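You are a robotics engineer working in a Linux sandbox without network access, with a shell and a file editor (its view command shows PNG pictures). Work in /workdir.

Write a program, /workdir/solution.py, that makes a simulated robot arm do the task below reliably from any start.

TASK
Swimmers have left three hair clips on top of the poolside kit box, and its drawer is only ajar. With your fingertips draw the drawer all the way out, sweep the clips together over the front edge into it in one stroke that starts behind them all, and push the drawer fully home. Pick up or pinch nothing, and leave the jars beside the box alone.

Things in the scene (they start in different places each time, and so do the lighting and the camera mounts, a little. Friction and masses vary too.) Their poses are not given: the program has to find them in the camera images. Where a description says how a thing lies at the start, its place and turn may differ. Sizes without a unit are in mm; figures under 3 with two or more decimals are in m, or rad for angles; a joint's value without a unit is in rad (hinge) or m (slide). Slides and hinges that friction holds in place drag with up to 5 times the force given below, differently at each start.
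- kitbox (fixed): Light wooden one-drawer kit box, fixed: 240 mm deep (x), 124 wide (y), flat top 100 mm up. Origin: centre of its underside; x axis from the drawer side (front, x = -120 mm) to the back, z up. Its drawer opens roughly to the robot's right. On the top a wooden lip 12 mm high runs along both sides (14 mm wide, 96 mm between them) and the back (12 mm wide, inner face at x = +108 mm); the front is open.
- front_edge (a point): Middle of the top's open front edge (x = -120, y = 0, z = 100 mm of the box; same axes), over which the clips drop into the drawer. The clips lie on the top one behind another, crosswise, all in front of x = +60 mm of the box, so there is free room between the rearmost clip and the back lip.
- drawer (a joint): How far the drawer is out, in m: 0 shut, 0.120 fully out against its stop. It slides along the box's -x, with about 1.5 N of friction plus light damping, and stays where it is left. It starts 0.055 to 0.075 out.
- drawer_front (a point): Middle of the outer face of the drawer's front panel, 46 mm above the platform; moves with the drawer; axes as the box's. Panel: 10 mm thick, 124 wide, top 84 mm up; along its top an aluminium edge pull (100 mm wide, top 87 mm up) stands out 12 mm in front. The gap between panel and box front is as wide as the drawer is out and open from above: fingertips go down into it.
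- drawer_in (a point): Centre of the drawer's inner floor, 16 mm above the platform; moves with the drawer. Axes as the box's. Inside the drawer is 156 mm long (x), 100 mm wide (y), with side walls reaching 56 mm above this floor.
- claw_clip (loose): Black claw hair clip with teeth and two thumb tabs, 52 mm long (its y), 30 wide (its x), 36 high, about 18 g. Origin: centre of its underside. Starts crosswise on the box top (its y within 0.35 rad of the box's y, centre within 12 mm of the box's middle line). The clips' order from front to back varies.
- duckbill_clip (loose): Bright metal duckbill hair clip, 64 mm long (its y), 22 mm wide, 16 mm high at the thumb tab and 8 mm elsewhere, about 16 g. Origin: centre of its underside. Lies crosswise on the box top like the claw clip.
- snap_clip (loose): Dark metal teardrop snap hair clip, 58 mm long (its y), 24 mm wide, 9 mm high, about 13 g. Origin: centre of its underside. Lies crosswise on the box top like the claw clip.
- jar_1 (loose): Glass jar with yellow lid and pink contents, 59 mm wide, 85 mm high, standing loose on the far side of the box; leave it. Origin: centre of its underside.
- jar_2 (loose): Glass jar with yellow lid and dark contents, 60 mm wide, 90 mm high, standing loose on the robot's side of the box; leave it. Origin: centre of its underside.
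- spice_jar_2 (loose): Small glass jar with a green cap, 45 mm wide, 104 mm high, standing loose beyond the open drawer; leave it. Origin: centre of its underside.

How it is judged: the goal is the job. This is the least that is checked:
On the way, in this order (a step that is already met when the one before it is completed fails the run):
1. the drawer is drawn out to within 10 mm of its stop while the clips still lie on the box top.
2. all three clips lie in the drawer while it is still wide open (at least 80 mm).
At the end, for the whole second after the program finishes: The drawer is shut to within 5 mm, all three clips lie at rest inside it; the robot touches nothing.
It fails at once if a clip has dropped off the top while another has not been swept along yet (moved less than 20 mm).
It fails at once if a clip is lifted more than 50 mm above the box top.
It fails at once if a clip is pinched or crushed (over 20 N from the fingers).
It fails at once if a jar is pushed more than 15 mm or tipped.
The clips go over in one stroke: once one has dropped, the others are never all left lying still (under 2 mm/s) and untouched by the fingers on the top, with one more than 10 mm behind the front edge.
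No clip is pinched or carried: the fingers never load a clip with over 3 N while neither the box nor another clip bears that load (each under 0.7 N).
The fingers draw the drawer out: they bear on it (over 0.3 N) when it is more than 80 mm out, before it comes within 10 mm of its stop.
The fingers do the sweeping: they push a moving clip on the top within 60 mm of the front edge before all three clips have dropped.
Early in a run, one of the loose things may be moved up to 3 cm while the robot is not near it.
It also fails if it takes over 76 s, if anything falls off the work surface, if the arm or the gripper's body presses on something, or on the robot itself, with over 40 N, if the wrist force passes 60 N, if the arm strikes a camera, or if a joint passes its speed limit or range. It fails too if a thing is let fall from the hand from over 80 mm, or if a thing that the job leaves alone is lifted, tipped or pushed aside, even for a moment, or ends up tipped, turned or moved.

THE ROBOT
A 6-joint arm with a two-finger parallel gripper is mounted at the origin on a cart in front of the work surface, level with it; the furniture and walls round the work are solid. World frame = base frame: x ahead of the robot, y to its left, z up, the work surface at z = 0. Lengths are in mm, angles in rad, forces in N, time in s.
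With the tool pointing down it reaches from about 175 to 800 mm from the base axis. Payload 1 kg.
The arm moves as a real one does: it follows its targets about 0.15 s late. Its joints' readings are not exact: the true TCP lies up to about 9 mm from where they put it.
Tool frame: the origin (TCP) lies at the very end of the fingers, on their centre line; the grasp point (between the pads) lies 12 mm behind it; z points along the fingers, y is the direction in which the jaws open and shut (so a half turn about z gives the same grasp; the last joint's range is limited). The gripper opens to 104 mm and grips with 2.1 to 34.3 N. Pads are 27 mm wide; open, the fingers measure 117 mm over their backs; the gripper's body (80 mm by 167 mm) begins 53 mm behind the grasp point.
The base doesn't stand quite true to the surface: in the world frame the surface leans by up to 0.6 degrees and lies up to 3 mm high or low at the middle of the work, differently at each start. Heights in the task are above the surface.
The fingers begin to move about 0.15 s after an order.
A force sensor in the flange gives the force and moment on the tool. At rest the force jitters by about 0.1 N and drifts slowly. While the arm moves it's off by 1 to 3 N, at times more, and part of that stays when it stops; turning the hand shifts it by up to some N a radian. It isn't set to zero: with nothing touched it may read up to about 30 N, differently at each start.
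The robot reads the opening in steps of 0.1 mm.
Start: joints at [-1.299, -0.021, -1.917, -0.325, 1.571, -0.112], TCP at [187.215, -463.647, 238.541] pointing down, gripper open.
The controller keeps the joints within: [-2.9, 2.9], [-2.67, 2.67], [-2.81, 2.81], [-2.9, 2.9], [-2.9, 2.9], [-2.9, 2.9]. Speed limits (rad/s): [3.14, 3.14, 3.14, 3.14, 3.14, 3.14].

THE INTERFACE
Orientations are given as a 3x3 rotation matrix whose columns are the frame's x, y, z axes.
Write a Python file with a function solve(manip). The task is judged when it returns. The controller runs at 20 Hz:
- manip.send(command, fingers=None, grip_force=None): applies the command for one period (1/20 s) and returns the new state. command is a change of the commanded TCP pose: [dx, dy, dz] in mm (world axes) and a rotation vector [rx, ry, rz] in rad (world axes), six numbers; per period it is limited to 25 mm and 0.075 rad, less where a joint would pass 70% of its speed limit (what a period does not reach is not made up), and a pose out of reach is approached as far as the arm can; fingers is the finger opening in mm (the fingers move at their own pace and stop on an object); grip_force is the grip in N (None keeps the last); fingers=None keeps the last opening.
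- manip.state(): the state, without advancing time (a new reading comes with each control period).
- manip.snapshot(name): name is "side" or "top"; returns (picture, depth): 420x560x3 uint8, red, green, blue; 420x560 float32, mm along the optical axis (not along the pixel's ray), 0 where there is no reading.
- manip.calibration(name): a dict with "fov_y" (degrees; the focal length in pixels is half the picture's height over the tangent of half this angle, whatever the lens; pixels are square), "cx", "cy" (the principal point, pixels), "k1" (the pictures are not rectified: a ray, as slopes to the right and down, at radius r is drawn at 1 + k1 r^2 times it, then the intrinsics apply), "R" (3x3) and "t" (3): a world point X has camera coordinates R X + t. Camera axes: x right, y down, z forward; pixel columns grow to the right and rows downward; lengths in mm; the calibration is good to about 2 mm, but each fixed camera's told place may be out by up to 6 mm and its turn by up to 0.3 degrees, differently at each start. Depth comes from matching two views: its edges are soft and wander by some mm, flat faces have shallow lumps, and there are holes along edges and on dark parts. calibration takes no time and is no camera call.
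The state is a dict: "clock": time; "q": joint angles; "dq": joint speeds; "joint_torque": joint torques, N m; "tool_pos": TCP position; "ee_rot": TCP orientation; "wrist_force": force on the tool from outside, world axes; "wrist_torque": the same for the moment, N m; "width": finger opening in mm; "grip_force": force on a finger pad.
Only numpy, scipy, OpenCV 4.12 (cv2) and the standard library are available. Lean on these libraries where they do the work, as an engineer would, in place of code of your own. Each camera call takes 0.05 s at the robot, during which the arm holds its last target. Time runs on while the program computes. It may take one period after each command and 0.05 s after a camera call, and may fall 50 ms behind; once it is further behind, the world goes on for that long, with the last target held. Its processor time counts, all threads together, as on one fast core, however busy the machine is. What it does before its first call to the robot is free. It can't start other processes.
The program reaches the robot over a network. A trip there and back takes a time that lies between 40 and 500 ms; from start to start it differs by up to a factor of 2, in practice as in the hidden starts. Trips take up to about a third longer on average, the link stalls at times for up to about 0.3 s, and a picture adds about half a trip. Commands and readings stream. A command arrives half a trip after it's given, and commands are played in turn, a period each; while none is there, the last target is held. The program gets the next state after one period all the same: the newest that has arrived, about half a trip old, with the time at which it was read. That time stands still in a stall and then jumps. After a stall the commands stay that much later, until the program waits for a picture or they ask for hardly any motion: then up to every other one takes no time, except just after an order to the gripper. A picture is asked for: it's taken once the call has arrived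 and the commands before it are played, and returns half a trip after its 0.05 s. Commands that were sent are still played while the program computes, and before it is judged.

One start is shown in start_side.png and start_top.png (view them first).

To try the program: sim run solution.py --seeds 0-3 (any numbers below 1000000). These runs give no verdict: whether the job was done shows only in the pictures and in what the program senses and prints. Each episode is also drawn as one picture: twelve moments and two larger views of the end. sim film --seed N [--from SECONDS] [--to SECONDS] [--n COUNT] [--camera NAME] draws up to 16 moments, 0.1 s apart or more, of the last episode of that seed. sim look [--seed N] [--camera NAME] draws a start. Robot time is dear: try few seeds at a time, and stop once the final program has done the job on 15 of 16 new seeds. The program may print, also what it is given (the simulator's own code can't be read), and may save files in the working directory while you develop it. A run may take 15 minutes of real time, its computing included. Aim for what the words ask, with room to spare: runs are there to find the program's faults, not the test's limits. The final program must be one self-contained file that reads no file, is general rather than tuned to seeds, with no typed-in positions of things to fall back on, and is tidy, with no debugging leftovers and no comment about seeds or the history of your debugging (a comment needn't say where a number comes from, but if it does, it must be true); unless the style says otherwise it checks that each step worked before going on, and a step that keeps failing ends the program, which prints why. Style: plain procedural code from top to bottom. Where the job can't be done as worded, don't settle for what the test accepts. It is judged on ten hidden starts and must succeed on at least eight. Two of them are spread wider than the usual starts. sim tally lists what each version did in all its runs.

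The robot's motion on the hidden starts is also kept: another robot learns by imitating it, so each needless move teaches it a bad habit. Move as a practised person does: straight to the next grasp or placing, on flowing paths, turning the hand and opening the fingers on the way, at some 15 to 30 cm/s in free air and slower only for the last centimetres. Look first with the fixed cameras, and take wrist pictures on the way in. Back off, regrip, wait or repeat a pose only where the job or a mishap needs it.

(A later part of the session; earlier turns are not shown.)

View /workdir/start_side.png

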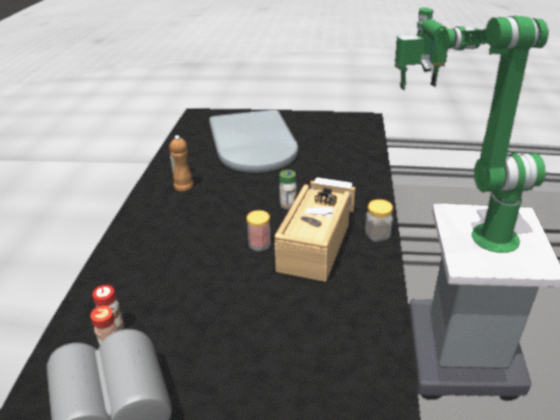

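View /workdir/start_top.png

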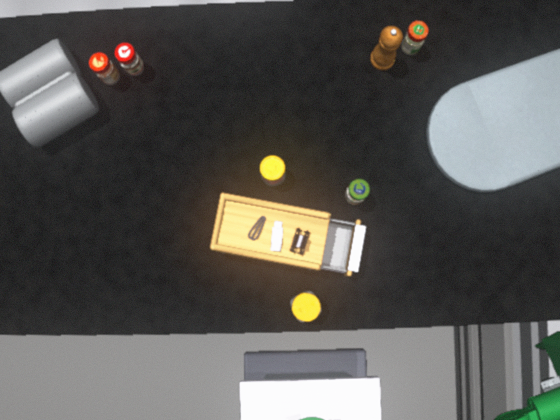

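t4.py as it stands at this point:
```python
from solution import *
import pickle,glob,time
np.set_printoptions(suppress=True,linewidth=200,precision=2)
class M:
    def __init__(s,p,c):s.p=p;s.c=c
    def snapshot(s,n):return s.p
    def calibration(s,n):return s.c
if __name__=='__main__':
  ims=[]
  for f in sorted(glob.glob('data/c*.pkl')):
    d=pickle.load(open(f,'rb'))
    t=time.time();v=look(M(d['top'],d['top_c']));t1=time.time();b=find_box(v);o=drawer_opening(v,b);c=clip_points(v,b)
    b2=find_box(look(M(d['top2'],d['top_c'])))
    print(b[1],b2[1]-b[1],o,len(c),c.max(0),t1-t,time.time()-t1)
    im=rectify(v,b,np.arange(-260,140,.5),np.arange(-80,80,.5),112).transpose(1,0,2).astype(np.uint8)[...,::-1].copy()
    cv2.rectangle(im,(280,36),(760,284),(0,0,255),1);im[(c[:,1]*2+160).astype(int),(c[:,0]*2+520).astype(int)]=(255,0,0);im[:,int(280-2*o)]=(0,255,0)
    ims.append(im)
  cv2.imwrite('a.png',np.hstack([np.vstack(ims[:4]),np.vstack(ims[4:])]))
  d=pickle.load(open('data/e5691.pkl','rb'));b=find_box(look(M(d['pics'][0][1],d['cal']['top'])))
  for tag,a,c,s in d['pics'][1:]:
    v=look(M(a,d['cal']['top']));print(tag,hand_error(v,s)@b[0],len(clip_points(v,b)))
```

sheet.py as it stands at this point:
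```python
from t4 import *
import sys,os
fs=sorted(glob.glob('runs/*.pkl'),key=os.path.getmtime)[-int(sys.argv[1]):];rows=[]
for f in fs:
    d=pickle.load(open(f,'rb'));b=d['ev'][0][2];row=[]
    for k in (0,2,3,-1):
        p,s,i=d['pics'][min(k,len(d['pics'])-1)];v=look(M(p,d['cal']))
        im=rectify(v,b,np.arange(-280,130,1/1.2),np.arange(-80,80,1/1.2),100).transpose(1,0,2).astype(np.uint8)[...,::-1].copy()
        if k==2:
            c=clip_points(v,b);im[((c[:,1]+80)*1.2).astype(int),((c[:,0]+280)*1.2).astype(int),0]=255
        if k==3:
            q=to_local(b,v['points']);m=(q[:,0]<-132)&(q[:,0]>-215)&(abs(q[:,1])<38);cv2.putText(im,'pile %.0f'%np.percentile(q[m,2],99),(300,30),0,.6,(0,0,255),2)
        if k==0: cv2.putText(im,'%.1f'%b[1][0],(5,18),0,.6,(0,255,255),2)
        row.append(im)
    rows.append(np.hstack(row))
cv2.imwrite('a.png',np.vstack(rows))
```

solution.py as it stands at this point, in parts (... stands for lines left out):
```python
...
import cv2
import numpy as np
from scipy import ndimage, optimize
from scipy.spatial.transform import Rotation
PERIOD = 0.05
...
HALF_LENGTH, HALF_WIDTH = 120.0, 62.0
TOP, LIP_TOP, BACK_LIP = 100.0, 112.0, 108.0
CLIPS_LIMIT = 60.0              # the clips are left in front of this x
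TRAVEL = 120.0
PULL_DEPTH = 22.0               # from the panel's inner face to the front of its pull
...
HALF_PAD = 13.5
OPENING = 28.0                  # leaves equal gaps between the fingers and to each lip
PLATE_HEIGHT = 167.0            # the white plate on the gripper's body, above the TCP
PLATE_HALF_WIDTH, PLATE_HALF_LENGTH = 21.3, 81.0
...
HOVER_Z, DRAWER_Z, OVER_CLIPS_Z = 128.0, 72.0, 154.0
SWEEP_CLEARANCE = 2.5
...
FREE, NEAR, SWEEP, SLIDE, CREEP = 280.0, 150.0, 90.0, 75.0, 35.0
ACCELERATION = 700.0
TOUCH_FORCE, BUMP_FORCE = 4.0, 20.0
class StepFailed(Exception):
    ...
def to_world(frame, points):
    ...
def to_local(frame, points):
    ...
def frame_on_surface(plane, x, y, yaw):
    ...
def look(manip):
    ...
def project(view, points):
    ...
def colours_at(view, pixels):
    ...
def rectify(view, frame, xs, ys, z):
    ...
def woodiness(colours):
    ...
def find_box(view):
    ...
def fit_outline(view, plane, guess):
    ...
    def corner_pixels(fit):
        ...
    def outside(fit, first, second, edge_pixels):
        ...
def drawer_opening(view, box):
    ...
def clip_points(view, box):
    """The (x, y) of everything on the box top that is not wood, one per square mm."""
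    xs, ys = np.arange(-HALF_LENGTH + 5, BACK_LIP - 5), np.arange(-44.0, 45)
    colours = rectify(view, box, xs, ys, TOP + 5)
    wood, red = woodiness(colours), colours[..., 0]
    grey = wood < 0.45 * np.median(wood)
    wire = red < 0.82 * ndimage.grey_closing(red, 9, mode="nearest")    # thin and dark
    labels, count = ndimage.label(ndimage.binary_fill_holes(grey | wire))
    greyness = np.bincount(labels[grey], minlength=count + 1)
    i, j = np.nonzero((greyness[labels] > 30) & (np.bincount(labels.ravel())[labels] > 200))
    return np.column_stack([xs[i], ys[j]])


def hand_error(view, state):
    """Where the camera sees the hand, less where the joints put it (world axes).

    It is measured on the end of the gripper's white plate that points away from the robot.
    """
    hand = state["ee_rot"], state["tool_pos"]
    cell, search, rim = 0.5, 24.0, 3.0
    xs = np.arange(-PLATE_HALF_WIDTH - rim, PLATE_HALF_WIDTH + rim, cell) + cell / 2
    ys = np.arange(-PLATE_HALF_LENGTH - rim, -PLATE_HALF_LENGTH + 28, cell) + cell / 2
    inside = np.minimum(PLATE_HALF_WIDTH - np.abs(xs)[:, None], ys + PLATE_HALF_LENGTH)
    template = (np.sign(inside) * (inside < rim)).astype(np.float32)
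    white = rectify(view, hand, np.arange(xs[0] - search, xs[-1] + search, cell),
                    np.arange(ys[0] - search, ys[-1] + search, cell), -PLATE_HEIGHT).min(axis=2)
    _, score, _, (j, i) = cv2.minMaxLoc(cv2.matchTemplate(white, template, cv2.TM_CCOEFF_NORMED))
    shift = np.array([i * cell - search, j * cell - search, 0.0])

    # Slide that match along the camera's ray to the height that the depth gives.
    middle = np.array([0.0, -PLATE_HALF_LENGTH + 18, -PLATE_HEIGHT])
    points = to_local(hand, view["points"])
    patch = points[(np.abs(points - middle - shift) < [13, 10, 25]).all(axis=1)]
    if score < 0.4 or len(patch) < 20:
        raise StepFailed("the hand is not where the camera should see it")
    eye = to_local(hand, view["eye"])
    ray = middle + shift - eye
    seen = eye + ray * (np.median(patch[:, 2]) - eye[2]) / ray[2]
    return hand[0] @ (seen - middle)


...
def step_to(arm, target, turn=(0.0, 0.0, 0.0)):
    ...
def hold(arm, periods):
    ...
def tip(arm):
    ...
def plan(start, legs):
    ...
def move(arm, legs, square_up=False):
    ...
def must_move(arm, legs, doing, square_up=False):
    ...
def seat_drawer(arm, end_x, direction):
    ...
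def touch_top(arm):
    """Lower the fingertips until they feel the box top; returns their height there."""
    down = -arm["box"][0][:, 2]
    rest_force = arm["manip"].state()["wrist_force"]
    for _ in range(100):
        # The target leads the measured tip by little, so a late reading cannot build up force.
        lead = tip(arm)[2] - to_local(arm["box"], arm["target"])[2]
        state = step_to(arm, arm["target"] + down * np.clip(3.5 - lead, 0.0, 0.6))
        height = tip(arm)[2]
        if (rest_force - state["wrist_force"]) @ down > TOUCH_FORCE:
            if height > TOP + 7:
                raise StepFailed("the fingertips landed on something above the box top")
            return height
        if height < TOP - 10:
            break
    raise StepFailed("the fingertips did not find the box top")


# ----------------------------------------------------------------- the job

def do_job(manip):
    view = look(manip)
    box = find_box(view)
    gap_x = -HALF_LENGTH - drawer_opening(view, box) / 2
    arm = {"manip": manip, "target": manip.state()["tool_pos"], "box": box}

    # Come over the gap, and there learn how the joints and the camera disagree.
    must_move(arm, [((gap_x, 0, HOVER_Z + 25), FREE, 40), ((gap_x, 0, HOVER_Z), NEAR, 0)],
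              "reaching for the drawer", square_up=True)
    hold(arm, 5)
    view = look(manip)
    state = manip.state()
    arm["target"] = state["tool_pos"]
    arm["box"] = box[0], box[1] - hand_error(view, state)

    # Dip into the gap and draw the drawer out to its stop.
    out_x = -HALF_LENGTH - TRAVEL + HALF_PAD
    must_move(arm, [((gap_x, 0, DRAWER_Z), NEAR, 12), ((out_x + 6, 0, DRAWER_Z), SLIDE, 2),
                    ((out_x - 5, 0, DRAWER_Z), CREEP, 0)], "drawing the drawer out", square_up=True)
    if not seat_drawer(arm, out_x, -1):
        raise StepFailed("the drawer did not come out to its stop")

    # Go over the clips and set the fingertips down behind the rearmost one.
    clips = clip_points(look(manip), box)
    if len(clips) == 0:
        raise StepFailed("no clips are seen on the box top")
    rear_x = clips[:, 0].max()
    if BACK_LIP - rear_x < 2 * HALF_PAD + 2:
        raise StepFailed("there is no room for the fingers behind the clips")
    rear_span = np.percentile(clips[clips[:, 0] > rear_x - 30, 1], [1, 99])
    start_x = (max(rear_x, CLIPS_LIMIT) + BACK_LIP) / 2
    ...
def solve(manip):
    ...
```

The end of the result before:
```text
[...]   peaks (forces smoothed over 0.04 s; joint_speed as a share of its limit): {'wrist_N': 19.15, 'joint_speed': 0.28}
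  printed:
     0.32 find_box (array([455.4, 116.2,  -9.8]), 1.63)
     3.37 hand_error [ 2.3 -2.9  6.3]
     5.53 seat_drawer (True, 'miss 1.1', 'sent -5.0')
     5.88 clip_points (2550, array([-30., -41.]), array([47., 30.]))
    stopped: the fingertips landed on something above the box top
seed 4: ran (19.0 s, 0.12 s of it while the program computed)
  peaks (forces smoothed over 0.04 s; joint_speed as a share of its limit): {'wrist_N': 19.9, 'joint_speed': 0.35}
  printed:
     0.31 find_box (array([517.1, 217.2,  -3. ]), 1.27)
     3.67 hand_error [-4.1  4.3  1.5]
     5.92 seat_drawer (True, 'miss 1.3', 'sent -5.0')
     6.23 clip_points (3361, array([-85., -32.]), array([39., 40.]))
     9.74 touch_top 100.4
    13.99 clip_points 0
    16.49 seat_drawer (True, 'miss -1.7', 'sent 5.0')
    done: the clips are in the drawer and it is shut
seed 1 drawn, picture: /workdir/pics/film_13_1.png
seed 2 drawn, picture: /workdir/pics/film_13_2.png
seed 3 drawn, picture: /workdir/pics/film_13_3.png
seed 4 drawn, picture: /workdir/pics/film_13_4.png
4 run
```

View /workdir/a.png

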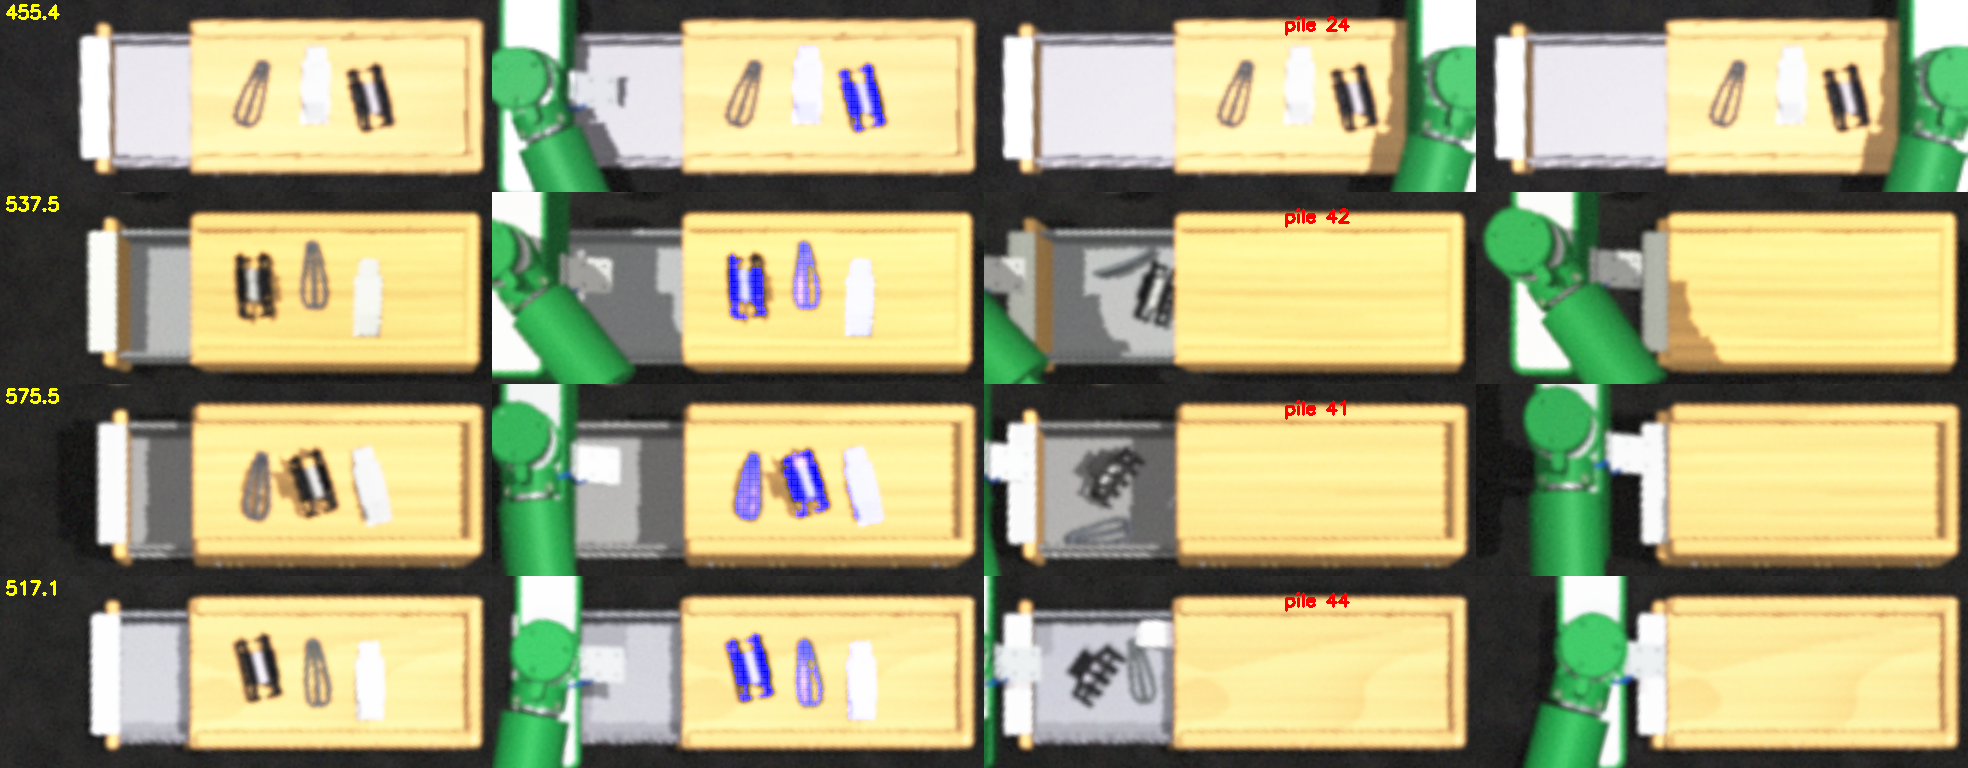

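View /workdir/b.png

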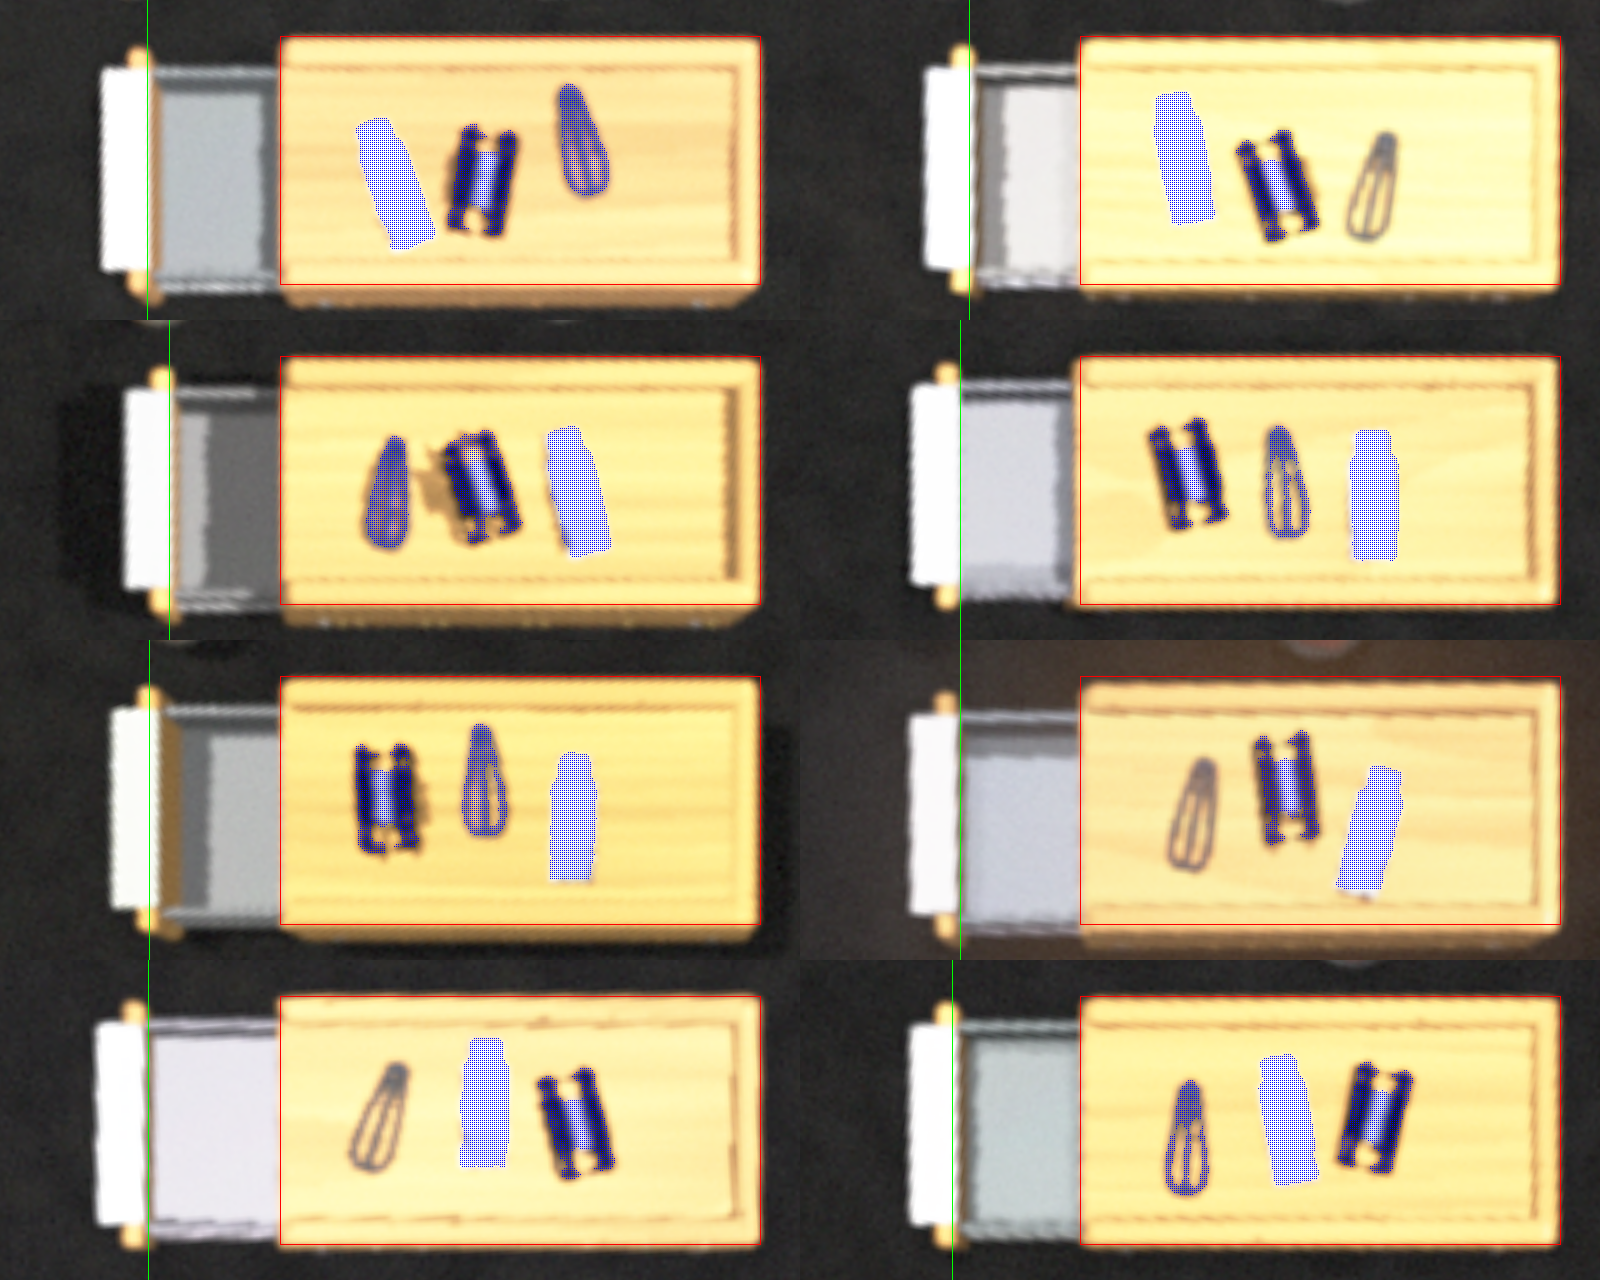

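```bash
cd /workdir; cat > tr.py <<'E'
from t4 import *
import sys
np.set_printoptions(precision=1)
d=pickle.load(open(glob.glob('runs/r%s*'%sys.argv[1])[0],'rb'));b=d['ev'][0][2];b=(b[0],b[1]-d['ev'][1][2])
i0=d['pics'][1][2];P=d['pics'][1][1]['tool_pos'].copy();f0=d['pics'][1][1]['wrist_force']
for i in range(i0,len(d['log'])):
    c,s=d['log'][i];P+=c[:3]
    if float(sys.argv[2])<s['clock']<float(sys.argv[3]) and i%int(sys.argv[4])==0:print('%.2f'%s['clock'],to_local(b,P),to_local(b,s['tool_pos']),(s['wrist_force']-f0)@b[0])
E
python3 tr.py 455 7.3 11 1; echo; python3 tr.py 537 7.8 13.4 2
cat > t5.py <<'E'
from t4 import *
ims=[]
for f in sorted(glob.glob('data/c*.pkl')):
    d=pickle.load(open(f,'rb'));v=look(M(d['top'],d['top_c']));b=find_box(v)
    c=rectify(v,b,np.arange(-115,103),np.arange(-44.,45),105);r=c[...,0];w=woodiness(c)
    ims.append(np.hstack([np.clip(x,0,255).T for x in(w/np.median(w)*128,(1-r/ndimage.grey_closing(r,9,mode='nearest'))*800,(1-r/ndimage.grey_closing(r,13,mode='nearest'))*800)]))
cv2.imwrite('b.png',cv2.resize(np.vstack(ims),None,fx=2,fy=2))
E
python3 t5.py
```

View /workdir/b.png

```text
7.31 [ -2.4   1.  154. ] [-101.3   -0.3  154.2] [-0.8  0.1 -1.2]
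7.32 [ 11.6   1.1 154. ] [-99.6  -0.4 154.2] [-0.3  0.   0.4]
7.41 [ 25.5   1.1 154. ] [-78.3  -0.2 154.2] [ 0.3 -0.7 -0.9]
7.46 [ 38.7   1.2 154. ] [-65.2   0.3 154.1] [ 0.2 -0.8  0. ]
7.48 [ 50.    1.3 154. ] [-58.5   0.6 153.9] [ 0.5 -0.2 -0.3]
7.53 [ 59.7   1.4 154. ] [-44.8   0.7 153.8] [-0.4 -2.1 -0.1]
7.60 [ 67.6   1.4 153.6] [-26.7   1.1 153.9] [0.  0.  0.5]
7.66 [ 73.6   1.4 151.8] [-10.8   1.3 153.9] [0.4 0.4 0.1]
7.71 [ 78.1   1.5 148.9] [  1.5   1.3 153.9] [ 0.2 -0.1  0.1]
7.76 [ 81.3   1.5 144.6] [ 14.5   1.2 154. ] [0.4 0.3 0.2]
7.80 [ 83.3   1.5 138.8] [ 25.    1.2 154. ] [-1.8 -0.3  0.2]
7.84 [ 84.    1.5 132.8] [ 35.7   1.4 154. ] [-0.9  0.7  0.3]
7.88 [ 84.    1.5 127.1] [ 46.4   1.8 154. ] [ 1.7 -0.2  1.1]
7.95 [ 84.    1.5 119.9] [ 58.9   2.  153.6] [ 1.3 -0.1  0.8]
8.01 [ 84.    1.5 113.8] [ 67.7   2.2 152.2] [ 0.3 -0.8  1. ]
8.06 [ 84.    1.5 109.5] [ 73.5   2.1 150. ] [ 0.  -0.2  0.6]
8.11 [ 84.    1.5 106.9] [ 77.8   1.9 146.5] [-0.1 -0.2  1.7]
8.14 [ 84.    1.5 106. ] [ 80.    1.6 143.8] [ 0.9 -0.1 -0.6]
8.19 [ 84.    1.5 106. ] [ 82.2   0.8 139.4] [-0.7 -0.1  0.3]
8.23 [ 84.    1.5 106. ] [ 83.3   0.6 134.9] [ 0.8 -0.2  0.8]
8.28 [ 84.    1.5 106. ] [ 84.    0.5 128.9] [ 1.1 -0.2  0.6]
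8.35 [ 84.    1.5 106. ] [ 84.1   0.7 120.6] [ 0.6 -1.1  0.3]
8.40 [ 84.    1.5 106. ] [ 83.6   0.8 115.4] [-1.4 -0.3  0.4]
8.45 [ 84.    1.5 106. ] [ 83.6   0.9 111.4] [ 0.5  0.3 -0.3]
8.49 [ 84.    1.5 106. ] [ 83.2   0.9 109.2] [ 0.2 -0.1 -0.8]
8.53 [ 84.    1.5 105.7] [ 83.    0.8 107.9] [ 0.4 -0.4 -0.4]
8.58 [ 84.    1.5 105.1] [ 82.9   0.6 107.4] [-0.5  4.2  6.1]

7.83 [ 84.    8.  132.8] [ 54.7   6.2 153.3] [0.7 0.2 0.5]
7.93 [ 84.    8.  119.9] [ 72.    6.7 151.3] [-1.2 -0.9  0.1]
8.03 [ 84.    8.  109.5] [ 80.7   6.7 146. ] [0.3 0.2 0.7]
8.14 [ 84.   8. 106.] [ 84.5   7.2 134.3] [ 0.  -1.1  0.4]
8.24 [ 84.   8. 106.] [ 84.9   7.6 121.9] [-0.1  0.4 -0.8]
8.33 [ 84.   8. 106.] [ 84.8   8.  112.5] [-0.9 -0.8 -0.7]
8.43 [ 84.    8.  105.4] [ 84.9   8.  107.5] [-0.3 -0.5 -1.5]
8.54 [ 84.    8.  104.2] [ 85.    7.6 106.3] [-0.5 -0.1 -0.4]
8.64 [ 84.   8. 103.] [ 85.1   7.4 106. ] [-0.6  0.2 -0. ]
8.73 [ 84.    8.  102.2] [ 85.2   7.4 105.4] [-0.7 -0.6 -0.6]
8.82 [ 84.    8.  101.4] [ 85.2   7.5 104.4] [-0.9  0.1  0.2]
8.92 [ 84.    8.  100.5] [ 85.3   7.6 103.1] [-0.3  0.5 -0.3]
8.99 [84.   8.  99.3] [ 85.3   7.6 102.3] [-0.2 -0.4 -0.9]
9.13 [84.   8.  99.7] [ 85.2   7.4 102. ] [-0.1  7.   8.4]
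9.23 [ 84.    8.  103.1] [ 85.2   7.3 102. ] [ 0.9 11.5 14.3]
9.33 [ 81.4   8.  104.6] [ 85.2   7.2 101.9] [ 1.9 16.2 19.2]
9.43 [ 73.4   8.  104.6] [ 85.2   7.2 102. ] [ 1.3 13.7 15.3]
9.51 [ 64.5   8.  104.6] [ 85.3   7.5 102.1] [-0.6  1.8  4.9]
9.62 [ 55.5   8.  104.6] [ 85.    7.7 102.2] [ 0.9 -1.1  2.1]
9.73 [ 46.5   8.  104.6] [ 77.    8.6 102.3] [-0.5 -0.4 -0.1]
9.83 [ 37.5   7.7 104.6] [ 67.5   8.3 103.5] [-1.  -0.5 -0.4]
9.92 [ 28.6   6.9 104.6] [ 59.8   8.  104. ] [-0.6 -0.2 -0.7]
10.03 [ 19.7   5.9 104.6] [ 49.5   7.8 104.1] [-0.9 -0.9 -0.4]
10.13 [ 10.8   4.9 104.6] [ 41.    7.4 104.1] [-1.2 -1.   0. ]
10.22 [  1.9   3.9 104.6] [ 33.8   6.8 104.1] [-1.3 -0.4 -0.8]
10.32 [ -7.1   2.8 104.6] [ 24.3   5.8 104.1] [-1.3 -0.1  0.6]
10.43 [-16.    1.8 104.6] [ 14.6   4.7 104.1] [-0.  -0.7  0.4]
10.54 [-24.9   0.8 104.6] [  5.3   3.5 104.1] [-0.8  0.3 -1.9]
10.59 [-33.9   0.2 104.6] [  1.    2.9 104.1] [-1.1 -0.9 -0.7]
10.72 [-42.8  -0.  104.6] [-11.1   1.6 104.1] [-1.1 -0.7 -0.8]
10.82 [-51.8   0.  104.6] [-19.4   0.7 104.1] [ 0.7 -0.6 -0.7]
10.93 [-60.8   0.  104.6] [-29.9  -0.1 104.1] [-0.6 -0.3 -0.3]
11.02 [-69.8   0.  104.6] [-37.5  -0.4 104.1] [-0.1 -0.6 -0.5]
11.14 [-78.7  -0.  104.6] [-48.7  -0.5 104.1] [-0.7 -0.4 -0.7]
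11.23 [-87.7  -0.  104.6] [-57.   -0.5 104.1] [-0.4 -0.  -0.4]
11.34 [-96.7   0.  104.6] [-66.7  -0.5 104.1] [ 0.8 -0.6 -0.4]
11.43 [-105.7    0.   104.6] [-75.   -0.5 104.1] [-0.6  0.5 -1.4]
11.49 [-114.6   -0.   104.6] [-80.3  -0.4 104.1] [-0.8 -0.7 -1. ]
11.63 [-123.6    0.   104.6] [-93.4  -0.2 104.1] [-0.4  0.2 -0.6]
11.73 [-132.6    0.   104.6] [-102.3   -0.2  104.1] [-0.8 -1.  -1.4]
11.83 [-141.6    0.   104.9] [-111.1   -0.3  104.1] [-1.4 -0.3  0.7]
11.93 [-151.8    0.   105.4] [-120.    -0.3  104.1] [-1.  -0.4  0.3]
12.02 [-168.6    0.   106.2] [-127.5   -0.4  104.1] [-1.8 -1.4 -0.7]
12.13 [-192.3    0.   107.4] [-137.9   -0.4  104.4] [-0.5 -0.4 -0.9]
12.23 [-220.1   -0.   108.7] [-147.5   -1.   104.8] [ 1.4 -0.3 -0. ]
12.31 [-246.5    0.   110. ] [-158.6   -1.   105.3] [-0.2 -0.9 -0.9]
12.44 [-266.3   -0.   111. ] [-186.8   -1.3  106.7] [-0.8 -0.6 -0.4]
12.53 [-279.    -0.   109.8] [-210.8   -1.3  108. ] [-0.7 -0.3 -0.2]
12.64 [-285.7    0.   103.4] [-239.9   -0.2  109.4] [-0.4 -0.7 -0.1]
12.74 [-287.5    0.    92.3] [-262.6    1.4  110.3] [-1.5  0.6  0.5]
12.84 [-287.5    0.    79.8] [-276.8    1.4  109.3] [-0.7 -0.8  0.1]
12.93 [-287.5    0.    72.9] [-283.7    1.2  104. ] [-0.5 -1.1  0.4]
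13.36 [-286.6   -0.    72. ] [-286.9   -0.2   72.4] [-1.1 -0.8  0. ]
[ WARN:0@1.046] global loadsave.cpp:1063 imwrite_ Unsupported depth image for selected encoder is fallbacked to CV_8U.
```

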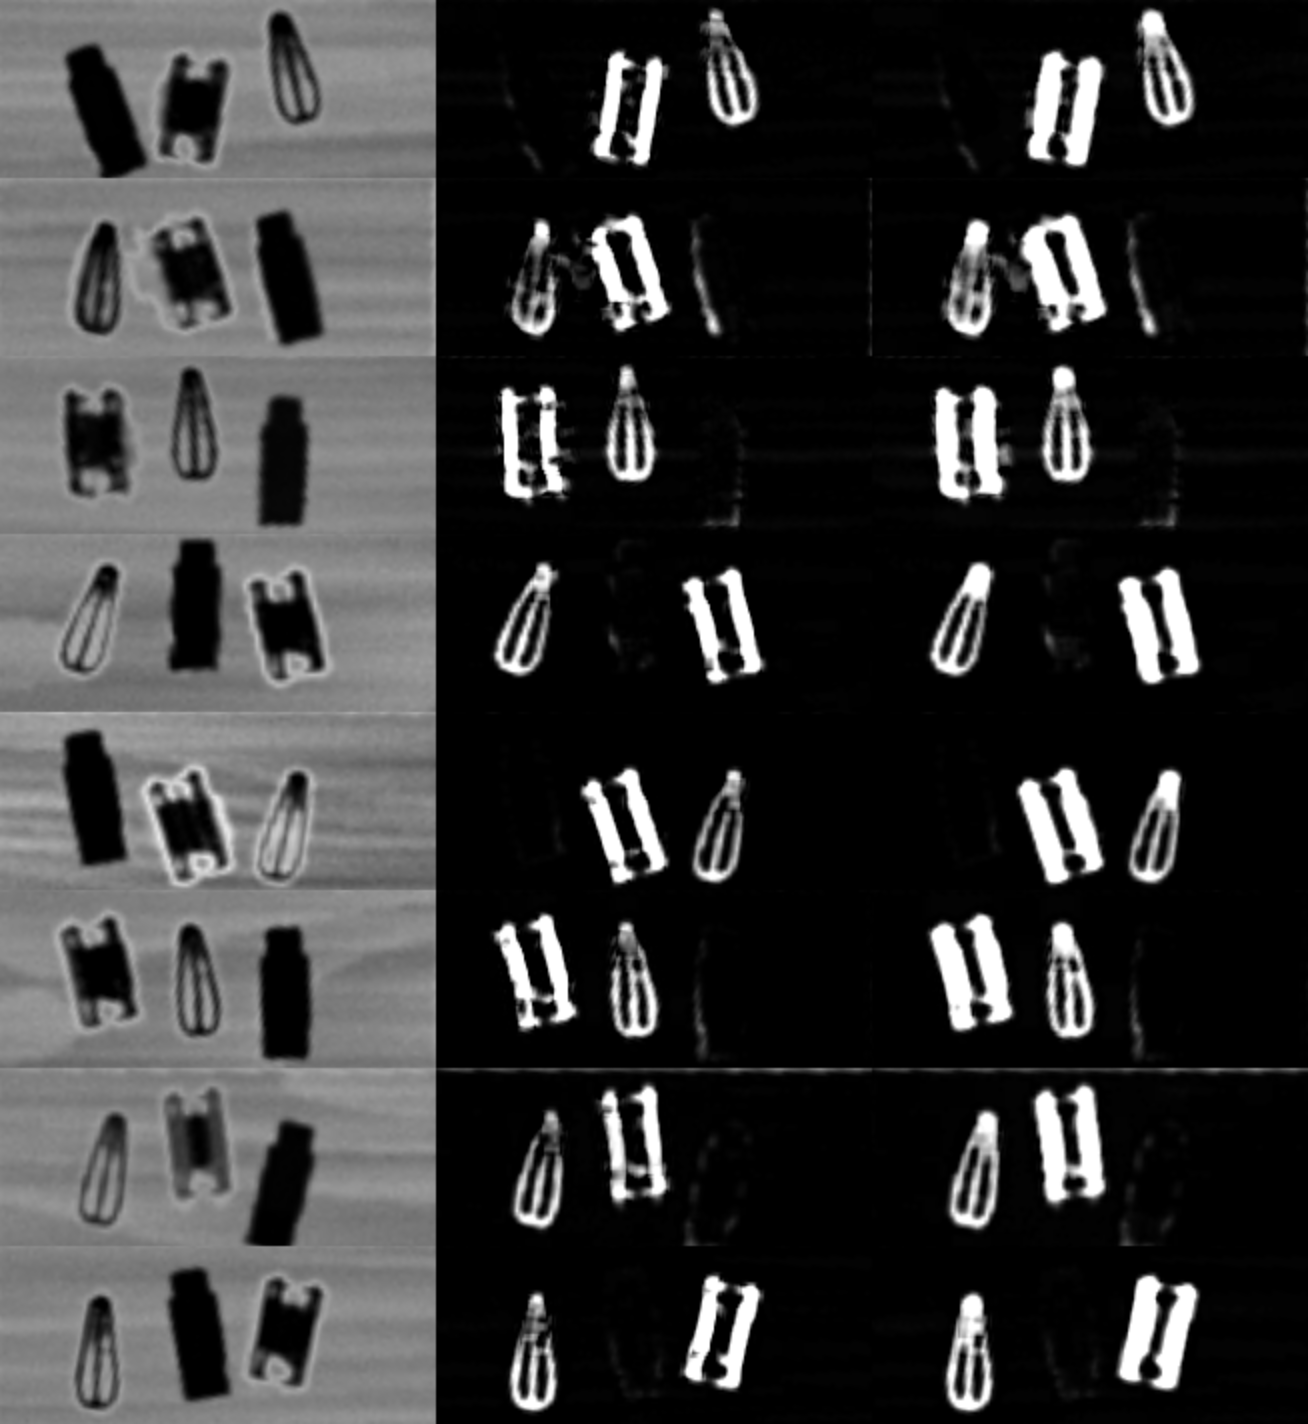

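```bash
cd /workdir; cat > t6.py <<'E'
from t4 import *
np.set_printoptions(precision=1)
for f in sorted(glob.glob('runs/*.pkl')):
    d=pickle.load(open(f,'rb'));b=d['ev'][0][2];print(f,[round(e[2],1) for e in d['ev'] if e[0]=='touch_top'],b[0][2,:2]*1000)
    for p,s,i in d['pics']:
        v=look(M(p,d['cal']));q=to_local(b,v['points']);m=(abs(q[:,1])<35)&(q[:,0]>55)&(q[:,0]<95)
        t=to_local((s['ee_rot'],s['tool_pos']),v['points'])
        cap=(np.hypot(t[:,0],t[:,1])<14)&(t[:,2]<-230)
        try:e=hand_error(v,s)@b[0]
        except Exception as x:e=None
        print('  ',e,'top %.1f'%np.median(q[m,2]),to_local(b,s['tool_pos']),'cap %.1f'%(np.median(t[cap,2]) if cap.any() else 0))
E
python3 t6.py; sim film --seed 3 --from 7.6 --to 9 --n 4 --camera side
```

```text
runs/r45541.pkl [] [-2.2 -7.8]
   None top 100.3 [-561.   299.2  246.8] cap 0.0
   [-3.  -2.2  6.2] top 99.5 [-155.6    0.7  131.1] cap -253.8
   [-4.3 -3.3  1.4] top 99.8 [-222.4    2.7   64.3] cap -252.0
   [-0.7 -1.8  1.8] top 314.8 [ 86.    2.7 101.1] cap -251.5
runs/r51710.pkl [np.float64(100.4)] [-3.9  8.2]
   None top 101.1 [-747.5  119.9  234.2] cap 0.0
   [2.9 5.2 1.5] top 101.1 [-151.2   -2.4  131.9] cap -251.4
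   [ 2.5  3.9 -0.6] top 100.3 [-230.2   -4.4   69.8] cap -251.2
   [2.2 4.6 8.4] top 101.9 [-290.7   -4.8   72.3] cap -256.8
   [ 4.1  4.7 -6.2] top 101.1 [-190.2   -4.8  124.2] cap -245.0
runs/r53754.pkl [np.float64(102.1)] [6.1 8.2]
   None top 101.5 [-377.6  494.4  234.5] cap 0.0
   [9.4 0.5 7.6] top 100.5 [-155.9   -0.6  131.9] cap -255.8
   [ 8.1 -0.6  4.5] top 100.0 [-235.1   -1.8   63.1] cap -253.7
   [ 8.7  0.1 13.7] top 99.8 [-296.3   -0.6   65.3] cap -262.3
   [10.4  0.5 -0.3] top 99.7 [-192.9   -0.6  118.2] cap -249.9
runs/r57546.pkl [np.float64(98.6)] [ 8.6 -0.4]
   None top 99.4 [-621.1  218.9  236.1] cap 0.0
   [ 4.7 -3.6 12.2] top 99.2 [-148.9    0.4  130. ] cap -264.2
   [ 4.6 -4.2 13. ] top 100.1 [-230.6    3.5   59.6] cap -261.6
   [ 4.7 -4.4 20.8] top 100.1 [-292.6    3.8   61.9] cap -267.8
   [ 5.  -4.1 10.7] top 98.9 [-189.5    3.7  114.5] cap -261.2
picture: /workdir/pics/part_0_3.png
```

```bash
cd /workdir; python3 - <<'E'
s=open('solution.py').read()
a=s.index("    wire = red <");b=s.index("    return np.column_stack([xs[i], ys[j]])")
s=s[:a]+'''    surround = ndimage.grey_closing(np.pad(red, 13, mode="edge"), 13)[13:-13, 13:-13]
    wire = red < 0.9 * surround     # thin and dark, which a lip's shadow is not
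    labels, _ = ndimage.label(ndimage.binary_fill_holes(grey | wire))
    areas = np.bincount(labels.ravel())
    grey_areas = np.bincount(labels[wood < 0.7 * np.median(wood)], minlength=len(areas))
    i, j = np.nonzero((labels > 0) & (areas[labels] > 250) & (grey_areas[labels] > 30))
'''+s[b:]
s=s.replace("    hold(arm, 5)\n","    hold(arm, 7)\n")
s=s.replace('''    arm["box"] = box[0], box[1] - hand_error(view, state)
''','''    error = hand_error(view, state)
    arm["box"] = box[0], box[1] - error
''')
s=s.replace('''    clips = clip_points(look(manip), box)
''','''    view = look(manip)
    arm["box"] = box[0], box[1] - (error + hand_error(view, manip.state())) / 2
    clips = clip_points(view, box)
''')
s=s.replace("height > TOP + 7","height > TOP + 9.5").replace("3.5 - lead","3.0 - lead")
s=s.replace("< [13, 10, 25]","< [16, 13, 25]").replace("-PLATE_HALF_LENGTH + 18,","-PLATE_HALF_LENGTH + 19,")
open('solution.py','w').write(s)
E
python3 t4.py; cp a.png b.png; python3 t6.py;  cat solution.py tail.txt > dbg.py; sim run dbg.py --seeds 3,5,6,7,8,9 || true;  python3 sheet.py 6
```

View /workdir/a.png

```text
[569.33  46.58   1.15] [-0.04 -0.03 -0.01] 66.46997082542097 4055 [45. 44.] 0.04050016403198242 0.15927886962890625
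[575.47  72.91   6.31] [-0.1   0.03  0.11] 55.03952249873481 4065 [45. 38.] 0.03569650650024414 0.1630420684814453
[537.55  50.24  -1.07] [ 0.04 -0.03 -0.21] 65.02288022598142 3962 [38. 40.] 0.030313968658447266 0.19836926460266113
[455.41 116.24  -9.82] [0.   0.05 0.03] 65.8534603245609 3901 [48. 30.] 0.04299330711364746 0.2094099521636963
[498.5   93.44  -8.8 ] [-0.01  0.02  0.15] 55.17849464539768 3878 [39. 41.] 0.038249969482421875 0.2225503921508789
[517.1  217.24  -2.98] [ 0.05 -0.06 -0.01] 59.98051616952043 3993 [39. 40.] 0.04505729675292969 0.2144315242767334
[545.4  104.59   1.87] [-0.07 -0.   -0.1 ] 59.54447433955812 3884 [41. 44.] 0.036947011947631836 0.21762871742248535
[488.21 110.86   4.58] [-0.01 -0.03  0.06] 63.72529977093754 3879 [47. 38.] 0.037273406982421875 0.21294546127319336
above [ 2.96 -3.79  5.11] 4716
in [ 3.4  -4.95  4.77] 4795
stop [ 2.65 -3.94  7.14] 4050
behind [ 3.93 -3.03  8.25] 7851
touch [ 4.66 -3.92  7.  ] 7915
swept [ 3.36 -4.4   4.88] 1270
front [ 2.   -4.42  7.17] 0
shut [ 3.31 -5.1   4.1 ] 569
end [ 4.77 -3.37  2.66] 0
runs/r45541.pkl [] [-2.2 -7.8]
   None top 100.3 [-561.   299.2  246.8] cap 0.0
   [-3.  -2.2  6.2] top 99.5 [-155.6    0.7  131.1] cap -253.8
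   [-4.3 -3.3  1.2] top 99.8 [-222.4    2.7   64.3] cap -252.0
   [-0.7 -1.8  1.7] top 314.8 [ 86.    2.7 101.1] cap -251.5
runs/r51710.pkl [np.float64(100.4)] [-3.9  8.2]
   None top 101.1 [-747.5  119.9  234.2] cap 0.0
   [2.9 5.2 1.4] top 101.1 [-151.2   -2.4  131.9] cap -251.4
   [ 2.5  3.9 -0.8] top 100.3 [-230.2   -4.4   69.8] cap -251.2
   [2.1 4.5 8.1] top 101.9 [-290.7   -4.8   72.3] cap -256.8
   [ 4.1  4.7 -6.3] top 101.1 [-190.2   -4.8  124.2] cap -245.0
runs/r53754.pkl [np.float64(102.1)] [6.1 8.2]
   None top 101.5 [-377.6  494.4  234.5] cap 0.0
   [9.3 0.4 7.1] top 100.5 [-155.9   -0.6  131.9] cap -255.8
   [ 8.1 -0.7  4.4] top 100.0 [-235.1   -1.8   63.1] cap -253.7
   [ 8.6 -0.  13.4] top 99.8 [-296.3   -0.6   65.3] cap -262.3
   [10.4  0.4 -0.4] top 99.7 [-192.9   -0.6  118.2] cap -249.9
runs/r57546.pkl [np.float64(98.6)] [ 8.6 -0.4]
   None top 99.4 [-621.1  218.9  236.1] cap 0.0
   [ 4.7 -3.6 12.2] top 99.2 [-148.9    0.4  130. ] cap -264.2
   [ 4.6 -4.2 12.8] top 100.1 [-230.6    3.5   59.6] cap -261.6
   [ 4.7 -4.5 20.7] top 100.1 [-292.6    3.8   61.9] cap -267.8
   [ 5.  -4.  11.1] top 98.9 [-189.5    3.7  114.5] cap -261.2
seed 3: ran (19.52 s, 0.17 s of it while the program computed)
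  peaks (forces smoothed over 0.04 s; joint_speed as a share of its limit): {'wrist_N': 26.11, 'joint_speed': 0.28}
  printed:
     0.32 find_box (array([455.4, 116.2,  -9.8]), 1.63)
     3.55 hand_error [ 2.7 -3.1  3.4]
     5.69 seat_drawer (True, 'miss 0.8', 'sent -5.0')
     6.08 hand_error [ 3.7 -4.2  0.7]
     6.12 clip_points (3904, array([-86., -41.]), array([48., 30.]))
     9.55 touch_top 103.2
    13.87 clip_points 0
    16.97 seat_drawer (True, 'miss -0.4', 'sent 9.0')
    done: the clips are in the drawer and it is shut
seed 5: ran (18.3 s, 0.07 s of it while the program computed)
  peaks (forces smoothed over 0.04 s; joint_speed as a share of its limit): {'wrist_N': 21.54, 'joint_speed': 0.32}
  printed:
     0.12 find_box (array([498.5,  93.4,  -8.8]), 1.42)
     3.27 hand_error [ 1.3  1.3 -0.6]
     5.47 seat_drawer (True, 'miss -0.0', 'sent -5.0')
     5.75 hand_error [ 1.2  0.8 -0.1]
     5.75 clip_points (3949, array([-83., -34.]), array([39., 41.]))
     9.05 touch_top 101.7
    13.32 clip_points 0
    15.82 seat_drawer (True, 'miss -0.6', 'sent 5.0')
    done: the clips are in the drawer and it is shut
seed 6: ran (18.82 s, 0.18 s of it while the program computed)
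  peaks (forces smoothed over 0.04 s; joint_speed as a share of its limit): {'wrist_N': 21.15, 'joint_speed': 0.29}
  printed:
     0.28 find_box (array([545.4, 104.6,   1.9]), 1.49)
     3.58 hand_error [1.9 0.3 7.7]
     5.77 seat_drawer (True, 'miss 1.5', 'sent -5.0')
     6.09 hand_error [ 3.1 -0.4  6.9]
     6.09 clip_points (3858, array([-76., -36.]), array([41., 44.]))
     9.43 touch_top 101.7
    13.79 clip_points 0
    16.30 seat_drawer (True, 'miss 0.8', 'sent 5.0')
    done: the clips are in the drawer and it is shut
seed 7: ran (18.89 s, 0.07 s of it while the program computed)
  peaks (forces smoothed over 0.04 s; joint_speed as a share of its limit): {'wrist_N': 24.59, 'joint_speed': 0.34}
  printed:
     0.29 find_box (array([488.2, 110.9,   4.6]), 1.38)
     3.34 hand_error [ 1.4  2.  10. ]
     5.56 seat_drawer (True, 'miss 1.0', 'sent -5.0')
     5.88 hand_error [3.6 1.5 8.5]
     5.88 clip_points (3876, array([-78., -33.]), array([47., 38.]))
     9.53 touch_top 99.9
    13.93 clip_points 0
    16.43 seat_drawer (True, 'miss 0.4', 'sent 5.0')
    done: the clips are in the drawer and it is shut
seed 8: ran (18.81 s, 0.18 s of it while the program computed)
  peaks (forces smoothed over 0.04 s; joint_speed as a share of its limit): {'wrist_N': 23.61, 'joint_speed': 0.25}
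  printed:
     0.28 find_box (array([442.5, 115.5,   2.6]), 1.77)
     3.47 hand_error [ 0.  -0.4 10.9]
     5.67 seat_drawer (True, 'miss 1.8', 'sent -5.0')
     6.03 hand_error [ 1.2 -1.   8. ]
     6.03 clip_points (3882, array([-73., -39.]), array([42., 27.]))
     9.43 touch_top 100.9
    13.75 clip_points 0
    16.33 seat_drawer (True, 'miss 1.1', 'sent 5.0')
    done: the clips are in the drawer and it is shut
seed 9: ran (18.81 s)
  peaks (forces smoothed over 0.04 s; joint_speed as a share of its limit): {'wrist_N': 22.67, 'joint_speed': 0.23}
  printed:
     0.26 find_box (array([507.8,  -7.9,  -1. ]), 1.76)
     3.27 hand_error [7.8 3.  7.1]
     5.49 seat_drawer (True, 'miss -0.0', 'sent -5.0')
     5.89 hand_error [8.8 2.6 5.1]
     5.89 clip_points (4019, array([-86., -32.]), array([35., 42.]))
     9.43 touch_top 101.0
    13.80 clip_points 0
    16.31 seat_drawer (True, 'miss -0.0', 'sent 5.0')
    stopped: the hand bumped into something while leaving the drawer
seed 3 drawn, picture: /workdir/pics/film_19_3.png
seed 5 drawn, picture: /workdir/pics/film_19_5.png
seed 6 drawn, picture: /workdir/pics/film_19_6.png
seed 7 drawn, picture: /workdir/pics/film_19_7.png
seed 8 drawn, picture: /workdir/pics/film_19_8.png
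seed 9 drawn, picture: /workdir/pics/film_19_9.png
6 run
```

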